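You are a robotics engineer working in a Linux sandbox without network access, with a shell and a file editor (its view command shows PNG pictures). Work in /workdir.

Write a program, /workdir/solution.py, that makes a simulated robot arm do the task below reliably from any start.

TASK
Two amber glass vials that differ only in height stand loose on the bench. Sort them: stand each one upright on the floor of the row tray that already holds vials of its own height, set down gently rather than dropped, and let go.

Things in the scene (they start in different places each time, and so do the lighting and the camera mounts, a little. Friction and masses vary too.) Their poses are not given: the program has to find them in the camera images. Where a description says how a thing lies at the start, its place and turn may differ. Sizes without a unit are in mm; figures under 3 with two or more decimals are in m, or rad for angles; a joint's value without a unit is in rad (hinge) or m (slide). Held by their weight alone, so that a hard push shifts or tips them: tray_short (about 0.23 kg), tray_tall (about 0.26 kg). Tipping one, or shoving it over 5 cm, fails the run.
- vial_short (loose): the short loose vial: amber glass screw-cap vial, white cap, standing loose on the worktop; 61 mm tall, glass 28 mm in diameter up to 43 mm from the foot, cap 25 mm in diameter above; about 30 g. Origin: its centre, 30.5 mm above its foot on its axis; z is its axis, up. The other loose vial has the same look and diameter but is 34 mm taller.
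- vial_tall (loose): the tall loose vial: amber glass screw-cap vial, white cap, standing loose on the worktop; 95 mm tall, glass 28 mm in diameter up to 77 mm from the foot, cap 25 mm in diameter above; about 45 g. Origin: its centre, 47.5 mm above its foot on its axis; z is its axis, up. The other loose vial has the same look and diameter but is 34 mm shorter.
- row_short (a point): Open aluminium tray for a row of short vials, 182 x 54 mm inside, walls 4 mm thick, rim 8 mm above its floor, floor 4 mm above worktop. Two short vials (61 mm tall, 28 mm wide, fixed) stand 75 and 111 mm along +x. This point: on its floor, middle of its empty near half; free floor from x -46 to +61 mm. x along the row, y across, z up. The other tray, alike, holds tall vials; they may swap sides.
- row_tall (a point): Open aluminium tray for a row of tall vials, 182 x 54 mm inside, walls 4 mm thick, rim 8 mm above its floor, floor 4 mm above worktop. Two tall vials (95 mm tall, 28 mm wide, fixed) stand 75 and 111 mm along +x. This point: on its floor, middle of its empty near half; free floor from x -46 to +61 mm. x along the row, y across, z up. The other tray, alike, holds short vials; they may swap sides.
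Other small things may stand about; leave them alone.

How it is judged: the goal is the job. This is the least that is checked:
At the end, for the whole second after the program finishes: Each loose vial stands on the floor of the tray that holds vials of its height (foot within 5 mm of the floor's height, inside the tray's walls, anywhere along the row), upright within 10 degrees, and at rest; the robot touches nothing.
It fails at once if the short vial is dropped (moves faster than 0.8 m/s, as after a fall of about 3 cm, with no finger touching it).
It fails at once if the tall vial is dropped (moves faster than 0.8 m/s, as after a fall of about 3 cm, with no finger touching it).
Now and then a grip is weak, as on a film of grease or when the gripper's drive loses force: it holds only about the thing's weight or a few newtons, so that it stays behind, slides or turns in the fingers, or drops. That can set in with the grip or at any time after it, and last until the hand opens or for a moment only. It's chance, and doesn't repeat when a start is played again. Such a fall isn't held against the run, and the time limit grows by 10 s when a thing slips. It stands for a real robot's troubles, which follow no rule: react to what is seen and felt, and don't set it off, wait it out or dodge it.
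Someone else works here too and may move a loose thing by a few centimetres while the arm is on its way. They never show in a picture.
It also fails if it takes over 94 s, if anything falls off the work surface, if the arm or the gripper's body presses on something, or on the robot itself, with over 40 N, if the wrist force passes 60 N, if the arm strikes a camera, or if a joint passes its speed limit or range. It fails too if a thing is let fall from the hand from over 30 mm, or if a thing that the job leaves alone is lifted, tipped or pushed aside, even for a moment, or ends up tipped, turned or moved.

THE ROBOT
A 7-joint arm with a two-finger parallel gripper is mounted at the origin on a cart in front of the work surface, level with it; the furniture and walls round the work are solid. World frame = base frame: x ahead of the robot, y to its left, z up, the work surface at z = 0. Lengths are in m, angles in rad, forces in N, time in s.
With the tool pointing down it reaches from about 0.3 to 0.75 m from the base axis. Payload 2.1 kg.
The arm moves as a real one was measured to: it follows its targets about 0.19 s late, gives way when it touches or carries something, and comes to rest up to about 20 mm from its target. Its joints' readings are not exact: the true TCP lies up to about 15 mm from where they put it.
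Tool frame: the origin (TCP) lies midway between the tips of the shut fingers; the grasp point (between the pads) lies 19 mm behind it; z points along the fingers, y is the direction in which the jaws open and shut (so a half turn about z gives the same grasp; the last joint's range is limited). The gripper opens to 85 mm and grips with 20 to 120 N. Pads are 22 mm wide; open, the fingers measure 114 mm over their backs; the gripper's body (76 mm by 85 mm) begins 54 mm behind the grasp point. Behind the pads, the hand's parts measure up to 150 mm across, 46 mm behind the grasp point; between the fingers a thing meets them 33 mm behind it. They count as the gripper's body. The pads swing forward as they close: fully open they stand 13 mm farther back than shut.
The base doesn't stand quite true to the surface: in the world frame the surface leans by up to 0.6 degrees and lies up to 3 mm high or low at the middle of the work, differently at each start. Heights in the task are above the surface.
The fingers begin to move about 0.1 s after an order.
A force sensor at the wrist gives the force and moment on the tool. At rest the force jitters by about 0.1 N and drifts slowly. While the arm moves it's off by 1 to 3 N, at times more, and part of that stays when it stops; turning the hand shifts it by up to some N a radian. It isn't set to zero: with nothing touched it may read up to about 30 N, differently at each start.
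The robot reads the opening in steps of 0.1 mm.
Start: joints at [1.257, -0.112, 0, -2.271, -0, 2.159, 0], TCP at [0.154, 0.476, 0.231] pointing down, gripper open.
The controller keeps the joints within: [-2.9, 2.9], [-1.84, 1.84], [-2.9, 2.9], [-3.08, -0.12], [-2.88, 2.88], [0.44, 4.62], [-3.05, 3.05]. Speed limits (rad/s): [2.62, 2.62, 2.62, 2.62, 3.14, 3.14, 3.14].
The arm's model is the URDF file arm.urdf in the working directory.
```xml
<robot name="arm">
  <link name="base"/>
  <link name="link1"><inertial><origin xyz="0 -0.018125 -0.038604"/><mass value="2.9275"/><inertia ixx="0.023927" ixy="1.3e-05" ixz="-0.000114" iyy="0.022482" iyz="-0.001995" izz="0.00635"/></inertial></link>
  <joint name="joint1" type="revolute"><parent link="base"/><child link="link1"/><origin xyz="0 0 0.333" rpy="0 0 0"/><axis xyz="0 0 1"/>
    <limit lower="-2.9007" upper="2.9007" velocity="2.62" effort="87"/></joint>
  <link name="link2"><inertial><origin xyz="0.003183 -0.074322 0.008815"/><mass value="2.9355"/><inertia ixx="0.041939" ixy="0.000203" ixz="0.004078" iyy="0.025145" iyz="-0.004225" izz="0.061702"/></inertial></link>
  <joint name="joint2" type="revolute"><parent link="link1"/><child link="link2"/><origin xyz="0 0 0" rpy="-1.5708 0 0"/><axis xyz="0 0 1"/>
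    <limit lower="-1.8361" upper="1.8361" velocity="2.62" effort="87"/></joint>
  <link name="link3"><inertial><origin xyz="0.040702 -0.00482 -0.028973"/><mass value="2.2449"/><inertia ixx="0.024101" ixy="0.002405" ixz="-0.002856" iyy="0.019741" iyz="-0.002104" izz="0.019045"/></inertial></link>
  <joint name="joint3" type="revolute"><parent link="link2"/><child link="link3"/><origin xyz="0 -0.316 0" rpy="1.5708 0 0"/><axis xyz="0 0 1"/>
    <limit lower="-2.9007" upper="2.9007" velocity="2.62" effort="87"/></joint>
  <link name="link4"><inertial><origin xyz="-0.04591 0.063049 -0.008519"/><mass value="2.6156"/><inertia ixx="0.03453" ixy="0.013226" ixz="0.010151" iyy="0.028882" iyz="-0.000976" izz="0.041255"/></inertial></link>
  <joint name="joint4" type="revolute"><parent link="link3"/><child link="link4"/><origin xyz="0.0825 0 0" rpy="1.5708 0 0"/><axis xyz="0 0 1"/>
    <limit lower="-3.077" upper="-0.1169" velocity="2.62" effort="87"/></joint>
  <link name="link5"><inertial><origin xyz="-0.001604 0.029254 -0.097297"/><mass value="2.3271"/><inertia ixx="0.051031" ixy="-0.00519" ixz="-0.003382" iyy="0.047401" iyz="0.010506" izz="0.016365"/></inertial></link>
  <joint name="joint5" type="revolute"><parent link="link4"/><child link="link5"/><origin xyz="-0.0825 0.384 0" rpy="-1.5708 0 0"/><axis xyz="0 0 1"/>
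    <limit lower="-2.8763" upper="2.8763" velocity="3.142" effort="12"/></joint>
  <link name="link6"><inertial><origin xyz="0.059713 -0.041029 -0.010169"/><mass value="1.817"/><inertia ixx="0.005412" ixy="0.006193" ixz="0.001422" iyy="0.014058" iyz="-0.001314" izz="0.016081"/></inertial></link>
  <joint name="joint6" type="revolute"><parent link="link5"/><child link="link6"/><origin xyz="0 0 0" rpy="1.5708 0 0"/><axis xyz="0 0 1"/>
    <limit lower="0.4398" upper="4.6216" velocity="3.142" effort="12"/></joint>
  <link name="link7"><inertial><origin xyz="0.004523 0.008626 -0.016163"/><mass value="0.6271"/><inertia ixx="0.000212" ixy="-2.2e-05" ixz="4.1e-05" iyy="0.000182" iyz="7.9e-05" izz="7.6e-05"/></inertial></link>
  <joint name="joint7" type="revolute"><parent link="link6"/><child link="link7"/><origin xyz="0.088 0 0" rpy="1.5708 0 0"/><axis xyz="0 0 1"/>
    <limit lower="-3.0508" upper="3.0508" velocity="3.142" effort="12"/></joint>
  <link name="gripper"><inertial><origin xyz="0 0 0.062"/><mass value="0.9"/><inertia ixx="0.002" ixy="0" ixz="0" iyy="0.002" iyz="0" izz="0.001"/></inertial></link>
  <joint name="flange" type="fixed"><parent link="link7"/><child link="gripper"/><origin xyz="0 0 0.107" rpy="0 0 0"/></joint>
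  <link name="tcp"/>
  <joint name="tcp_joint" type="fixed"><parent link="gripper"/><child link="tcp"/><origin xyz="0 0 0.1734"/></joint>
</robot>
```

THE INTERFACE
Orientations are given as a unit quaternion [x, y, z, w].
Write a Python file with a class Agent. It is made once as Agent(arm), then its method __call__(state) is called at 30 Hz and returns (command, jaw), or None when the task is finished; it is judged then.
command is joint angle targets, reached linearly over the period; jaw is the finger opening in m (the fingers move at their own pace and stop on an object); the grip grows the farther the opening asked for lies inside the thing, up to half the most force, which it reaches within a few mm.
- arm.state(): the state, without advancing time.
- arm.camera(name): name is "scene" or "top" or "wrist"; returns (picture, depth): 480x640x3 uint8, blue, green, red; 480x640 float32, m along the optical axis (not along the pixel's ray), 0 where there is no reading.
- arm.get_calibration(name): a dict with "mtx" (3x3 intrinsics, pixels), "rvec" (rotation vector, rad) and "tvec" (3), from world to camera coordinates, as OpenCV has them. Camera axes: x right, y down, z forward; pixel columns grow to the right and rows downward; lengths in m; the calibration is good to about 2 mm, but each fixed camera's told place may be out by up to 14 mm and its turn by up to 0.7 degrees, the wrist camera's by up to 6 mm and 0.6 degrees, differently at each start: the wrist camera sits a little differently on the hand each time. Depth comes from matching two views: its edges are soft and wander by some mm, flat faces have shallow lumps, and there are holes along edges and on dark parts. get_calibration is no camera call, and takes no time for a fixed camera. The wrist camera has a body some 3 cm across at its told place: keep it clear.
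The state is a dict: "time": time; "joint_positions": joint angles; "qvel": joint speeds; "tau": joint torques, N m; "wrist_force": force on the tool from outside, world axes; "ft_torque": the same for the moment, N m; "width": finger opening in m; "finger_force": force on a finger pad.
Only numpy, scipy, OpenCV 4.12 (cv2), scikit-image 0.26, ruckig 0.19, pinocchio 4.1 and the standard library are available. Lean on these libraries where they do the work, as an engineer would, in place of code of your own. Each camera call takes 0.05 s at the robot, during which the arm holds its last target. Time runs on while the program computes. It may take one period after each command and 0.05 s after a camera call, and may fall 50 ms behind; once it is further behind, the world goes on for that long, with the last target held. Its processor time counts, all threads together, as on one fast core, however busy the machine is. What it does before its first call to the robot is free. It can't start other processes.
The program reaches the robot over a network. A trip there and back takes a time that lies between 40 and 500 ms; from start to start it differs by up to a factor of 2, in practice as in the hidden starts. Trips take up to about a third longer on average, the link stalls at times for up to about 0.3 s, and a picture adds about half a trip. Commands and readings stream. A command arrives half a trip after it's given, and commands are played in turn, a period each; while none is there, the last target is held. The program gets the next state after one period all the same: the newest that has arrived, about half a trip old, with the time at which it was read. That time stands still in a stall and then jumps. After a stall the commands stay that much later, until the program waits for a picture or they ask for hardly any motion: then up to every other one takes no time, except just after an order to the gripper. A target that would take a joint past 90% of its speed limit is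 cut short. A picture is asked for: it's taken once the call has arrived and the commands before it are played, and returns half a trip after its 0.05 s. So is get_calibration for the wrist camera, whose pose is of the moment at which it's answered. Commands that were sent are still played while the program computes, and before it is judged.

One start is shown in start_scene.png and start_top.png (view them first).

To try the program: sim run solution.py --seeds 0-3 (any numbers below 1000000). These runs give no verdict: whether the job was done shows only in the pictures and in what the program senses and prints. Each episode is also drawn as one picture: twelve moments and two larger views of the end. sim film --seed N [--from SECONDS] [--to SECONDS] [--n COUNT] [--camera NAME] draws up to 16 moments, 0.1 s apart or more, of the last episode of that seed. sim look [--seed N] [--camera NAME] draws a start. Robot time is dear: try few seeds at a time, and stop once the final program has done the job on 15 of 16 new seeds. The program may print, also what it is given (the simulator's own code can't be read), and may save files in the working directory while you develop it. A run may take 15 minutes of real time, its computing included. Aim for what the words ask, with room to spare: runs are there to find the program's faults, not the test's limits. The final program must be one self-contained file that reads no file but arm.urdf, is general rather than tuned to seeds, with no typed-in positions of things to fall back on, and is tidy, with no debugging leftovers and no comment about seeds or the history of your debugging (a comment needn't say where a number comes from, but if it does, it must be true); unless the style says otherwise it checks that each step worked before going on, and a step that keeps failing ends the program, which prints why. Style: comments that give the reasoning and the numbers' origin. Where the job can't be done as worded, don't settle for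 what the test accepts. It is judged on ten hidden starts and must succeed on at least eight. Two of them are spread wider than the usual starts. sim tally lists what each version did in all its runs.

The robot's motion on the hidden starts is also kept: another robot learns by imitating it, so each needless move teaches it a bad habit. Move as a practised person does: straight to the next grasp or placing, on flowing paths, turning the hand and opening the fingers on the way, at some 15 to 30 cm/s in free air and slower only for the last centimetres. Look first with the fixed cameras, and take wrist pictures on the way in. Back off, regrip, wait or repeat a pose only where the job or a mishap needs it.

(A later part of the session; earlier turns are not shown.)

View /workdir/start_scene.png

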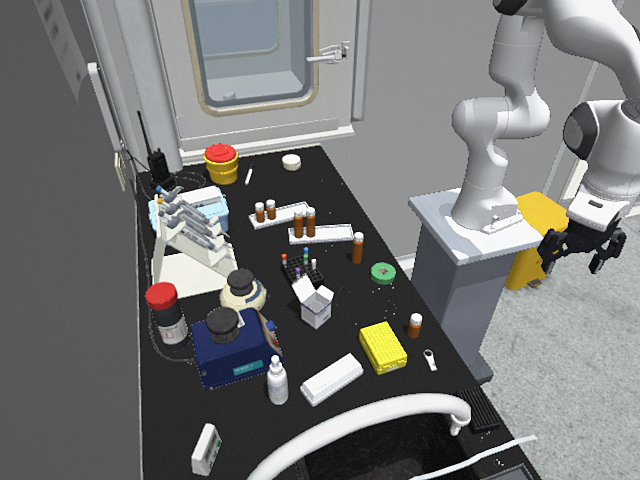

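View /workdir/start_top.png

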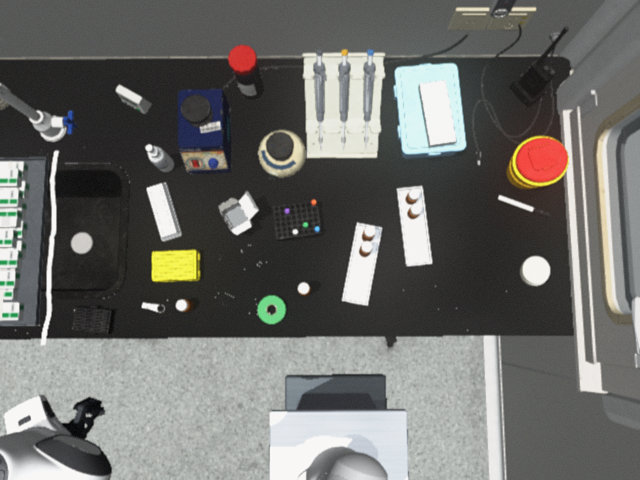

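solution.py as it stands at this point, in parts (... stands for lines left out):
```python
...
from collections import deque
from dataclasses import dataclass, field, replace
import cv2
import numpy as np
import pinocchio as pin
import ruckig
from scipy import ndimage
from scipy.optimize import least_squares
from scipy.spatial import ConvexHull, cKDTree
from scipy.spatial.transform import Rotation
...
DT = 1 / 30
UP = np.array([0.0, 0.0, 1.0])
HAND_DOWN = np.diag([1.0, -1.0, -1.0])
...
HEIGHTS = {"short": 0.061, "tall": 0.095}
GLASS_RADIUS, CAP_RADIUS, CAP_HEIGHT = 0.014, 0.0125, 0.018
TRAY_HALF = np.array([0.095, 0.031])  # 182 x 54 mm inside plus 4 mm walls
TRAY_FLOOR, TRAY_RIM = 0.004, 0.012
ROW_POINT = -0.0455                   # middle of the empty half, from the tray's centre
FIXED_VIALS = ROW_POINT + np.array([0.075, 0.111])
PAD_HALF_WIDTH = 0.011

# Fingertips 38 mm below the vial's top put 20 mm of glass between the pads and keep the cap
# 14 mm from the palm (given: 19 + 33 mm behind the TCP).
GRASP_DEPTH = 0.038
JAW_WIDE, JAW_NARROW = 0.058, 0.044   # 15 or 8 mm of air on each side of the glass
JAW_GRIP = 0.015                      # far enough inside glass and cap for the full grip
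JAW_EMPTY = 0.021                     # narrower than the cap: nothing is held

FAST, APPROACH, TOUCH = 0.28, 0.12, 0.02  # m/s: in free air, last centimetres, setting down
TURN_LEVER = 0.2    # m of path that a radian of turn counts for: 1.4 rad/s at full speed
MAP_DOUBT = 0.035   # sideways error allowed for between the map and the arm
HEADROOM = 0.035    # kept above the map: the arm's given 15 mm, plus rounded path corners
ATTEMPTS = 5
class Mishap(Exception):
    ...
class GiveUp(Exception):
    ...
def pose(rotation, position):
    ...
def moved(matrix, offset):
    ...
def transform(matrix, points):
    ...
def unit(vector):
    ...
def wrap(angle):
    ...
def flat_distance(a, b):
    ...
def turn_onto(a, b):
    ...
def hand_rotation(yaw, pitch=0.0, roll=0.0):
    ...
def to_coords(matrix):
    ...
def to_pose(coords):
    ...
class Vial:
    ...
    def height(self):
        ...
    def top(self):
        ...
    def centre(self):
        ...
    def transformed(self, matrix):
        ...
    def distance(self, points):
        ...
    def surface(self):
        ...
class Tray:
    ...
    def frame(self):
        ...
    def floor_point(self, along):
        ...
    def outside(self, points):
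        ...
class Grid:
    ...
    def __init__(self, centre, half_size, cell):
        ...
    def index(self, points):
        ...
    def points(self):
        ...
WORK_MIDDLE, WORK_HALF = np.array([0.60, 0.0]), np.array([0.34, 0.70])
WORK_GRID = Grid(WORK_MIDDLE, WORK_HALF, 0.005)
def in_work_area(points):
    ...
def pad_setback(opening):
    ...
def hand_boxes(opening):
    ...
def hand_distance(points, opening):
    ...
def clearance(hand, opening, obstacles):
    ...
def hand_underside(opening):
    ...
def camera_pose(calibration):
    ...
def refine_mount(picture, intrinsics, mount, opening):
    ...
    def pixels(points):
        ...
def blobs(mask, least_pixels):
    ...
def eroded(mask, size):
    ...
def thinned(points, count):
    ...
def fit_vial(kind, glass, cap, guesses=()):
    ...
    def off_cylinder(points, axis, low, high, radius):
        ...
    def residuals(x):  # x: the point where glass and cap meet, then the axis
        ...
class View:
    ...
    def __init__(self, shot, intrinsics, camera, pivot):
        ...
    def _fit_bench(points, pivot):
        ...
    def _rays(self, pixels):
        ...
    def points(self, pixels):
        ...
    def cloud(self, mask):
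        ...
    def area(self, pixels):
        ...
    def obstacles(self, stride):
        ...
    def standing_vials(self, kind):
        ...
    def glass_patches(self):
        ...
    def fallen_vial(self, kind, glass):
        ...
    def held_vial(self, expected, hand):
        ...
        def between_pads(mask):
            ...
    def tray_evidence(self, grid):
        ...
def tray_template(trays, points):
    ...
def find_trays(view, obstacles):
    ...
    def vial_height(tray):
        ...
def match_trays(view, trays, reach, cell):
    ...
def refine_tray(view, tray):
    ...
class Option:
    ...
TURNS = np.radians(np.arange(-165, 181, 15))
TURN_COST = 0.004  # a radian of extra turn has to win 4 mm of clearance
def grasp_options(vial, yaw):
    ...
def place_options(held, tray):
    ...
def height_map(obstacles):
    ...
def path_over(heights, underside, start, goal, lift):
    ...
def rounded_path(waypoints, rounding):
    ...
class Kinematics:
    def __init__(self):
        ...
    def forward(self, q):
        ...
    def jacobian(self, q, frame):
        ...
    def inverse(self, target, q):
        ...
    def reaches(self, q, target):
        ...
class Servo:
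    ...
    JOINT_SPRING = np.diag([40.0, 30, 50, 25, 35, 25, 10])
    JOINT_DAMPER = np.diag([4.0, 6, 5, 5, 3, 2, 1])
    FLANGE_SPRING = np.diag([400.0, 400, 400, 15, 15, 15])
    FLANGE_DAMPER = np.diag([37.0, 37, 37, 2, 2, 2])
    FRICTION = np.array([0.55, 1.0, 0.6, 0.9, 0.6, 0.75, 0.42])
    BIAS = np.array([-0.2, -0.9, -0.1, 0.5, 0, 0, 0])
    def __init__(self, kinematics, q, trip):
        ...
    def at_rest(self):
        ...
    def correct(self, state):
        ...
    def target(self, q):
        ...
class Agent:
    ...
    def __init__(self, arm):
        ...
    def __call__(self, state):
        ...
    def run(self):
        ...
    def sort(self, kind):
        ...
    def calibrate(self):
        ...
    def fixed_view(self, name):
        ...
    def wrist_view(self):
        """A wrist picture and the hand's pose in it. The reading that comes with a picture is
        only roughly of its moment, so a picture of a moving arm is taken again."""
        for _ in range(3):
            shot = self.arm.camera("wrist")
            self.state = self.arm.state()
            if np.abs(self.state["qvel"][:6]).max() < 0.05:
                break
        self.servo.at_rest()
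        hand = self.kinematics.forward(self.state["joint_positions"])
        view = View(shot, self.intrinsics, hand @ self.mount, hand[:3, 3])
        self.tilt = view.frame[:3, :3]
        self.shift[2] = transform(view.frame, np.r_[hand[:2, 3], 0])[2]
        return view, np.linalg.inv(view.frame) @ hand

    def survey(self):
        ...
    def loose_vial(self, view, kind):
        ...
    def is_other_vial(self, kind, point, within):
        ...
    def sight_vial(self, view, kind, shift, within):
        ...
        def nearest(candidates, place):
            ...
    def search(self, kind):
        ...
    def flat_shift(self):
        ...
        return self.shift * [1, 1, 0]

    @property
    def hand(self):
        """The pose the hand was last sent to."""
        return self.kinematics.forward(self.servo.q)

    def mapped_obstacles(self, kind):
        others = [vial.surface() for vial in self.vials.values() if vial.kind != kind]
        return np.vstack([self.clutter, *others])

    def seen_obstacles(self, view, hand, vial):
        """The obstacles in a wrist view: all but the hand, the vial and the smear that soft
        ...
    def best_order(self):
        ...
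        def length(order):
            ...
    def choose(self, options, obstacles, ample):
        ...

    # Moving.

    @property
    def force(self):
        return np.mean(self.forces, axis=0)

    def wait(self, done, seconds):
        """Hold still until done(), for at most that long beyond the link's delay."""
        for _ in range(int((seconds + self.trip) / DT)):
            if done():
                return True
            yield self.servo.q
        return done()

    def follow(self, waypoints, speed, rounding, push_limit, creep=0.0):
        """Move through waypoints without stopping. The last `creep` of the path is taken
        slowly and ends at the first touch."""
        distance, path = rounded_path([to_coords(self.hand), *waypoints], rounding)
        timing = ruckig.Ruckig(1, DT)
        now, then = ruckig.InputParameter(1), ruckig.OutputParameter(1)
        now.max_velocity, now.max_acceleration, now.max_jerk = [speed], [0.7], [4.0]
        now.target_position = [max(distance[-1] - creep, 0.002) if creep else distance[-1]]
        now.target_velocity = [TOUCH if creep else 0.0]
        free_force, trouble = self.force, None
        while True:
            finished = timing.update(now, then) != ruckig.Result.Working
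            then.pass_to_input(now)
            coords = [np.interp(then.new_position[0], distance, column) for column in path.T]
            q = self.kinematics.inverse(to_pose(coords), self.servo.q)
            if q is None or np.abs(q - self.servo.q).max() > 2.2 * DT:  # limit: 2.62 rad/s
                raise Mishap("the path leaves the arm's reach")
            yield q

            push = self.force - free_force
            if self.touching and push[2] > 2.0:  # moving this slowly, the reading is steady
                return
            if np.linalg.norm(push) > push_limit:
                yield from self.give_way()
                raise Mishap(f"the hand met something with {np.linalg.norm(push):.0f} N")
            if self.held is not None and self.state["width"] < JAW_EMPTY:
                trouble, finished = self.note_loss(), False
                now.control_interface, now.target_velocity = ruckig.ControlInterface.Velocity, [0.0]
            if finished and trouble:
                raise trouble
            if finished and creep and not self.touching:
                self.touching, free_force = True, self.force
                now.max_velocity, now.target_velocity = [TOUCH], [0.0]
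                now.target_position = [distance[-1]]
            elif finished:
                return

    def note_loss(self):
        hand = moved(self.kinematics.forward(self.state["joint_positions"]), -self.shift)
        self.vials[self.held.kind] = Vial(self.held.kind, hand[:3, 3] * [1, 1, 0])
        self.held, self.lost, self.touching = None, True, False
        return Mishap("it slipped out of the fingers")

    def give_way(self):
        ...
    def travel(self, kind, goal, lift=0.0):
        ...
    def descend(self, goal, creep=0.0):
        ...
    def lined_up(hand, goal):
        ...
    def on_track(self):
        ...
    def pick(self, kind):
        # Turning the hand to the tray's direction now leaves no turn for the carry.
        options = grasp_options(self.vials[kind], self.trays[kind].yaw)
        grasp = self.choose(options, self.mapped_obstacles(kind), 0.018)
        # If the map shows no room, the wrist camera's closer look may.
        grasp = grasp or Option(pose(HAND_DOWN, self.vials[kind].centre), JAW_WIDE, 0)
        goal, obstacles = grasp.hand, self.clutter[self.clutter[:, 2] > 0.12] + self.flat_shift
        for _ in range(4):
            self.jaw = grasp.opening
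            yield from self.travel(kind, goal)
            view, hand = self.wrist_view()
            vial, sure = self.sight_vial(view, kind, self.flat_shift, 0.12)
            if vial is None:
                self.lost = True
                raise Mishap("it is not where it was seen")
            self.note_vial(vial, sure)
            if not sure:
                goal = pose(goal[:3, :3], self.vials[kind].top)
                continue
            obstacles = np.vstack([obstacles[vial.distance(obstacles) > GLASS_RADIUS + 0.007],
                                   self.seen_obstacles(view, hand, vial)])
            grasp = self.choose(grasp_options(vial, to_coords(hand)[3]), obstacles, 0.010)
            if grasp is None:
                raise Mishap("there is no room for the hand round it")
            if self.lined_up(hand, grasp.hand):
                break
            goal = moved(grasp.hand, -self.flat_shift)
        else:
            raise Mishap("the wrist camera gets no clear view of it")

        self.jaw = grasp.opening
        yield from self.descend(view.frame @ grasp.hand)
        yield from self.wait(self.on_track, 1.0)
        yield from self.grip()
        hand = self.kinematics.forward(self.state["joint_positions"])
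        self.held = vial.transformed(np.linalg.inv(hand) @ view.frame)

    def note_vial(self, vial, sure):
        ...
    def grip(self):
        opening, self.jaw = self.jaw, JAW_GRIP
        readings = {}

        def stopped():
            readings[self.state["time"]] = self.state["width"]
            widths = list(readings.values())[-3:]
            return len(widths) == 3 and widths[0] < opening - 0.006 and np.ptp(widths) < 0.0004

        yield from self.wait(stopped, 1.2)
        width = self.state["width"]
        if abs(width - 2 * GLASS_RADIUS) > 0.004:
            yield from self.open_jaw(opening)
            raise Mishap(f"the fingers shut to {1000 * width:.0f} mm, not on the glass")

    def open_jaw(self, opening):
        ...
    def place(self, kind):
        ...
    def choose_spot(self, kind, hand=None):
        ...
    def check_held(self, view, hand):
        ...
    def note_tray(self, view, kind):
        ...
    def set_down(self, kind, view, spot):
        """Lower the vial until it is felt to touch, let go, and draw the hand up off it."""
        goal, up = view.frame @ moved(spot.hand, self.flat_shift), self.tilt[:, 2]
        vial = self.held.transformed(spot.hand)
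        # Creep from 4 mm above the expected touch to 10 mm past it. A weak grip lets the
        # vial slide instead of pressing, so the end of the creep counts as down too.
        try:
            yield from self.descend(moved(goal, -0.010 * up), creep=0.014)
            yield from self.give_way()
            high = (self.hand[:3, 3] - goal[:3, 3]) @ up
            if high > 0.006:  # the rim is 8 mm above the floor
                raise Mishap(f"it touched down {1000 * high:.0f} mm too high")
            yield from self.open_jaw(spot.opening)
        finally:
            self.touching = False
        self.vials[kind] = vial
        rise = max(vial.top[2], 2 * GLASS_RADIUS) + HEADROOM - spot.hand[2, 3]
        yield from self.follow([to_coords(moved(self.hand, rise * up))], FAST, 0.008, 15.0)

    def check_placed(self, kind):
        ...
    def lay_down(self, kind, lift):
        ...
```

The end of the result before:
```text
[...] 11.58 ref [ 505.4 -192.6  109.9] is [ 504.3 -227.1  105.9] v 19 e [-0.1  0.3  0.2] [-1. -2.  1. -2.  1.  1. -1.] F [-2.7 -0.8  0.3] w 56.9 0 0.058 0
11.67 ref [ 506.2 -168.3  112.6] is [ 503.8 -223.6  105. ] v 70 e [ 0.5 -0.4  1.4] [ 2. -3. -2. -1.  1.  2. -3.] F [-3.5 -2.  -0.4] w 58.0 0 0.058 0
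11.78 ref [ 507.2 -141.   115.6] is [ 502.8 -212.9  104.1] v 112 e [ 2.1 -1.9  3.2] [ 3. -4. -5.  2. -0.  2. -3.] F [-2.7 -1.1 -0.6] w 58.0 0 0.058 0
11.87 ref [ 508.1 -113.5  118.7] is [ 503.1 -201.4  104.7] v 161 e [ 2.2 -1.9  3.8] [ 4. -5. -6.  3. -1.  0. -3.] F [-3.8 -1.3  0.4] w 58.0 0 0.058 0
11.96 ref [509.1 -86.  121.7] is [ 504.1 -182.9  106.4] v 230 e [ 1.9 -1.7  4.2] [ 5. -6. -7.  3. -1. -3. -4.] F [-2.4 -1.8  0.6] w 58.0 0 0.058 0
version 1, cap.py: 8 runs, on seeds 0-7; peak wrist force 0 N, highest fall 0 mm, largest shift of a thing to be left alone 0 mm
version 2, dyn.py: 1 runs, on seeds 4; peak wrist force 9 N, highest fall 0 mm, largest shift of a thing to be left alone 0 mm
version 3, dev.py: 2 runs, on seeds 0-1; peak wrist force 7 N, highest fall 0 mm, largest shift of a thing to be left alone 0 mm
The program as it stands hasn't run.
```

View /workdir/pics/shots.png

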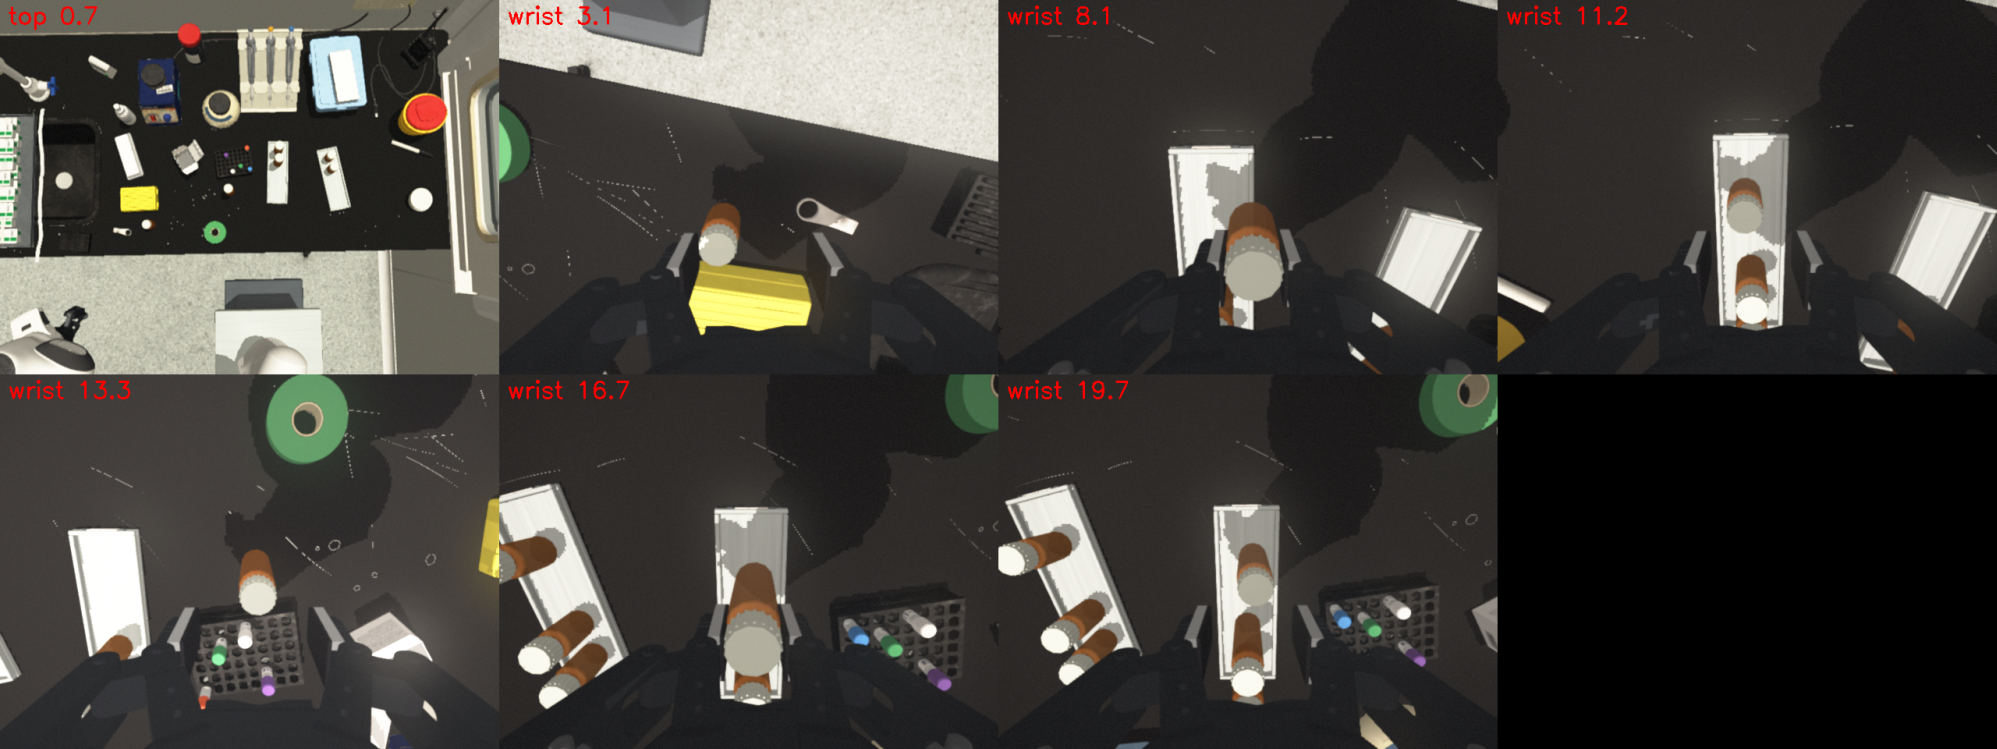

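```bash
cd /workdir; cat > ed.py <<'E'
def sub(*pairs):
    s=open('solution.py').read()
    for a,b in zip(pairs[::2],pairs[1::2]):
        assert s.count(a)==1,(s.count(a),a)
        s=s.replace(a,b)
    open('solution.py','w').write(s);open('dev.py','w').write(s+open('hook.py').read())
E
python3 - <<'E'
from ed import sub
sub('''            if self.touching and push[2] > 2.0:  # moving this slowly, the reading is steady
                return
''','''            # In motion the force reads up to 3 N off (given), so the arm must have stopped too.
            if self.touching and push[2] > 2.0 and self.sinking_speed() < TOUCH / 2:
                return
''',
'''                self.touching, free_force = True, self.force
''','''                self.touching = True
''',
'''    def wait(self, done, seconds):''','''    def sinking_speed(self):
        return -self.kinematics.jacobian(self.servo.q, self.kinematics.tcp)[2] @ self.state["qvel"]

    def wait(self, done, seconds):''',
'''            yield from self.give_way()
            high = (self.hand[:3, 3] - goal[:3, 3]) @ up
            if high > 0.006:  # the rim is 8 mm above the floor
                raise Mishap(f"it touched down {1000 * high:.0f} mm too high")
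''','''            high = (self.read_hand[:3, 3] - goal[:3, 3]) @ up
            if high > 0.006:  # the rim is 8 mm above the floor
                raise Mishap(f"it touched down {1000 * high:.0f} mm too high")
            # Ease off only as the fingers open; any sooner would lift the vial again.
            self.jaw = spot.opening
            yield from self.give_way()
''',
'''    def mapped_obstacles(self''','''    @property
    def read_hand(self):
        """The hand's pose by the newest joint readings."""
        return self.kinematics.forward(self.state["joint_positions"])

    def mapped_obstacles(self''',
'''        hand = self.kinematics.forward(self.state["joint_positions"])
        view =''','''        hand = self.read_hand
        view =''',
'''moved(self.kinematics.forward(self.state["joint_positions"]), -self.shift)''','moved(self.read_hand, -self.shift)',
'''        hand = self.kinematics.forward(self.state["joint_positions"])
        self.held = vial.transformed(np.linalg.inv(hand) @ view.frame)''','''        self.held = vial.transformed(np.linalg.inv(self.read_hand) @ view.frame)''',
'''        if abs(width - 2 * GLASS_RADIUS) > 0.004:''','''        if not 0.024 < width < 0.031:  # squeezing the 28 mm glass, the gripper reads 26 mm''',
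'JAW_EMPTY = 0.021 ','JAW_EMPTY = 0.020 ')
E
sim run dev.py --seeds 2-7
```

```text
seed 2: ran (23.68 s, 0.31 s of it while the program computed)
  peaks (forces smoothed over 0.04 s; joint_speed as a share of its limit): {'wrist_N': 5.7, 'joint_speed': 0.26}; upsets: ['vial_short was moved 19 mm at 3.1 s']
  printed:
      [1.04] choose (array([-40.,   0.,   0.]), 0.058, 21) cpu 0.008
      [4.24] vial short True [608.1 295.9   0.3] [  0.   0. 100.] vs map [ 19.2 -19.3   0.3] qvel 0.015
      [6.01] held top [ -0.2   1.3 -37.1] [ -0.1  -0.1 -57.3] w 0.025878 f 59
      [9.03] seen top [ -0.3   0.  -36.8] [  0.5  -0.2 -57.3] f 59
      [9.08] tray shift [ -2.  -12.    3.6] d [ -2. -12.   0.]
      [10.75] release err [ 2.1 -0.7 -0.7] F [-1.4  1.3  4.1]
      [12.33] placed short [ 3.5 -2.5 -0. ]
      [14.27] vial tall True [519.3 131.3   0.4] [  0.   0. 100.] vs map [5.7 0.4 0.4] qvel 0.023
      [15.83] held top [ -0.1   0.5 -39.2] [  0.    0.1 -57.3] w 0.026106 f 59
      [18.76] seen top [ -2.8   0.7 -38.2] [  0.3   1.3 -57.3] f 59
      [18.76] tray shift [ -4.  -16.4   2.4] d [-7.8 -4.8  0. ]
      [20.54] release err [0.5 0.1 0.5] F [-1.1  0.9  3.9]
      [22.26] placed tall [-1.4  1.5  0.2]
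    Both vials were seen standing in their trays.
      log 515191 trip 0.18
seed 3: ran (20.49 s, 0.3 s of it while the program computed)
  peaks (forces smoothed over 0.04 s; joint_speed as a share of its limit): {'wrist_N': 6.16, 'joint_speed': 0.28}; upsets: ['vial_short was moved 25 mm at 2.7 s']
  printed:
      [3.38] vial tall True [465.3 255.    0.2] [  0.   0. 100.] vs map [14.5  6.8  0.2] qvel 0.023
      [4.94] held top [ -0.3   0.1 -39.9] [  0.   -0.1 -57.3] w 0.026106 f 59
      [7.57] seen top [ -1.    0.2 -39.4] [  0.1   0.1 -57.3] f 59
      [7.63] tray shift [6.5 2.8 0.4] d [-8. -4.  0.]
      [9.11] release err [ 1.1 -0.5 -0.5] F [-0.7  2.   5.9]
      [10.44] placed tall [ 1.9 -2.8  0. ]
      [12.02] vial short True [458.4  50.    0.1] [  0.   0. 100.] vs map [-7.9 21.6  0.1] qvel 0.028
      [13.62] held top [ -3.6  -0.4 -37. ] [  0.3   0.  -57.3] w 0.025878 f 59
      [16.25] seen top [ -3.8   0.4 -37.1] [  0.4   0.3 -57.3] f 59
      [16.29] tray shift [4.6 0.3 0.7] d [  6. -24.   0.]
      [17.79] release err [ 1.2 -2.8 -2.1] F [-1.2  1.4  5. ]
      [19.12] placed short [ 1.5 -5.3 -0.3]
    Both vials were seen standing in their trays.
      log 326024 trip 0.13
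seed 4: ran (22.5 s, 0.38 s of it while the program computed)
  peaks (forces smoothed over 0.04 s; joint_speed as a share of its limit): {'wrist_N': 5.99, 'joint_speed': 0.22}
  printed:
      [1.13] choose (array([ 3.5, -0. ,  0. ]), 0.058, 14) cpu 0.008
      [3.97] vial short True [546.5 185.5   0.3] [  0.   0. 100.] vs map [23.4 -9.2  0.3] qvel 0.031
      [5.75] held top [ -2.8   0.2 -39.8] [  0.2  -0.1 -57.3] w 0.026106 f 59
      [8.58] seen top [ -3.4   0.2 -39.4] [  0.9   0.1 -57.3] f 59
      [8.62] tray shift [ 17.8 -13.2   7.9] d [ 17.8 -13.2   0. ]
      [10.18] release err [ 1.4 -0.7 -0.3] F [-0.9  2.5  4.4]
      [11.73] placed short [ 2.3 -2.9  0.2]
      [13.72] vial tall True [528.4  56.6   0.4] [  0.   0. 100.] vs map [ 5.4 -3.2  0.4] qvel 0.023
      [15.28] held top [ -0.9  -0.3 -39.8] [ -0.    0.  -57.3] w 0.02622 f 59
      [18.01] seen top [ -2.4   1.1 -39.6] [  0.5   2.3 -57.3] f 59
      [18.01] tray shift [ 19.  -17.6  10.4] d [-4.2 -1.2  0. ]
      [19.54] release err [-0.1  0.7 -1.4] F [-0.3  0.7  3.7]
      [21.11] placed tall [-1.7  3.   0.3]
    Both vials were seen standing in their trays.
      log 462529 trip 0.22
seed 5: ran (20.57 s, 0.13 s of it while the program computed)
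  peaks (forces smoothed over 0.04 s; joint_speed as a share of its limit): {'wrist_N': 6.52, 'joint_speed': 0.26}
  printed:
      [3.33] vial tall True [402.  273.    0.5] [  0.   0. 100.] vs map [10.6 -2.2  0.5] qvel 0.026
      [4.84] held top [ -0.7   0.2 -39.4] [  0.   -0.  -57.3] w 0.026106 f 59
      [7.57] seen top [ -1.5   0.1 -38.8] [  0.4   0.1 -57.3] f 59
      [7.57] tray shift [ 6.6 -8.2  0.6] d [-4. -6.  0.]
      [9.06] release err [ 1.  -0.5  0.3] F [-0.2  1.2  4.6]
      [10.66] placed tall [ 1.8 -3.1  0.3]
      [12.27] vial short True [610.7 -57.    0.4] [  0.   0. 100.] vs map [ 5.  -0.9  0.4] qvel 0.004
      [13.77] held top [ -2.6  -0.8 -38.3] [  0.3   0.  -57.3] w 0.025992 f 59
      [16.40] seen top [ -2.5  -0.4 -38.1] [  0.5  -0.5 -57.3] f 59
      [16.40] tray shift [  5.6 -11.2   0.6] d [-6. -2.  0.]
      [17.85] release err [ 1.9 -0.4 -0.7] F [0.4 1.5 3.7]
      [19.20] placed short [ 2.1 -2.2 -0. ]
    Both vials were seen standing in their trays.
      log 425441 trip 0.31
seed 6: ran (21.11 s, 0.33 s of it while the program computed)
  peaks (forces smoothed over 0.04 s; joint_speed as a share of its limit): {'wrist_N': 6.57, 'joint_speed': 0.25}
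  printed:
      [3.60] vial short True [446.2 267.4   0.3] [  0.   0. 100.] vs map [16.4  5.1  0.3] qvel 0.023
      [5.13] held top [ -2.4   1.5 -39.6] [  0.1  -0.1 -57.3] w 0.026106 f 59
      [5.13] choose (array([-33.5,  -0.1,   0.1]), 0.044, 17) cpu 0.004
      [7.72] seen top [ -2.1   0.5 -39.4] [  0.8   1.  -57.3] f 59
      [7.81] tray shift [ 8.4 -4.   6.5] d [-8.1 -9.2  0. ]
      [7.81] choose (array([-33.5,  -0.1,   0. ]), 0.044, 17) cpu 0.004
      [9.44] release err [ 3.9 -0.9 -0.5] F [-0.4  0.2  5.1]
      [10.90] placed short [ 6.1 -3.3  0.2]
      [12.44] vial tall True [440.5  24.5   0.3] [  0.   0. 100.] vs map [3.7 1.5 0.3] qvel 0.002
      [13.98] held top [ -0.1  -0.6 -40.3] [  0.   -0.1 -57.3] w 0.026106 f 59
      [16.59] seen top [ -0.9   0.7 -39.7] [  0.5   1.5 -57.3] f 59
      [16.66] tray shift [ 2.  -6.6  6.5] d [-10.  -4.   0.]
      [18.15] release err [1.5 0.2 0.5] F [0.1 1.2 3.4]
      [19.71] placed tall [ 1.1 -0.5  0.2]
    Both vials were seen standing in their trays.
      log 67429 trip 0.21
seed 7: ran (22.31 s, 0.14 s of it while the program computed)
  peaks (forces smoothed over 0.04 s; joint_speed as a share of its limit): {'wrist_N': 5.96, 'joint_speed': 0.3}
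  printed:
      [4.02] vial tall True [511.  250.8   0.4] [  0.   0. 100.] vs map [12.1 -2.3  0.4] qvel 0.013
      [5.64] held top [ -0.2  -0.8 -39.5] [ -0.   -0.1 -57.3] w 0.026106 f 59
      [8.54] seen top [ -0.4   0.  -39.2] [  0.3  -0.3 -57.3] f 59
      [8.54] tray shift [  4.3 -11.5   5.2] d [-7.8 -9.2  0. ]
      [10.20] release err [ 0. -0. -1.] F [-0.7  1.3  4.1]
      [12.12] placed tall [ 0.3 -2.3  0.3]
      [13.72] vial short True [504.6 -81.2   0.3] [  0.   0. 100.] vs map [1.8 2.7 0.3] qvel 0.002
      [15.38] held top [ -4.   -1.4 -38.2] [  0.4   0.2 -57.3] w 0.025992 f 59
      [17.70] seen top [ -4.  -0. -38.] [  1.1   0.  -57.3] f 59
      [17.70] tray shift [ 0.1 -8.9  3.9] d [-6.  0.  0.]
      [19.20] release err [ 0.5  0.2 -0.9] F [-1.1  0.4  3.6]
      [20.88] placed short [ 1.  -2.1  0.2]
    Both vials were seen standing in their trays.
      log 143448 trip 0.22
seed 2 drawn, picture: /workdir/pics/film_17_2.png
seed 3 drawn, picture: /workdir/pics/film_17_3.png
seed 4 drawn, picture: /workdir/pics/film_17_4.png
seed 5 drawn, picture: /workdir/pics/film_17_5.png
seed 6 drawn, picture: /workdir/pics/film_17_6.png
seed 7 drawn, picture: /workdir/pics/film_17_7.png
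6 run
```

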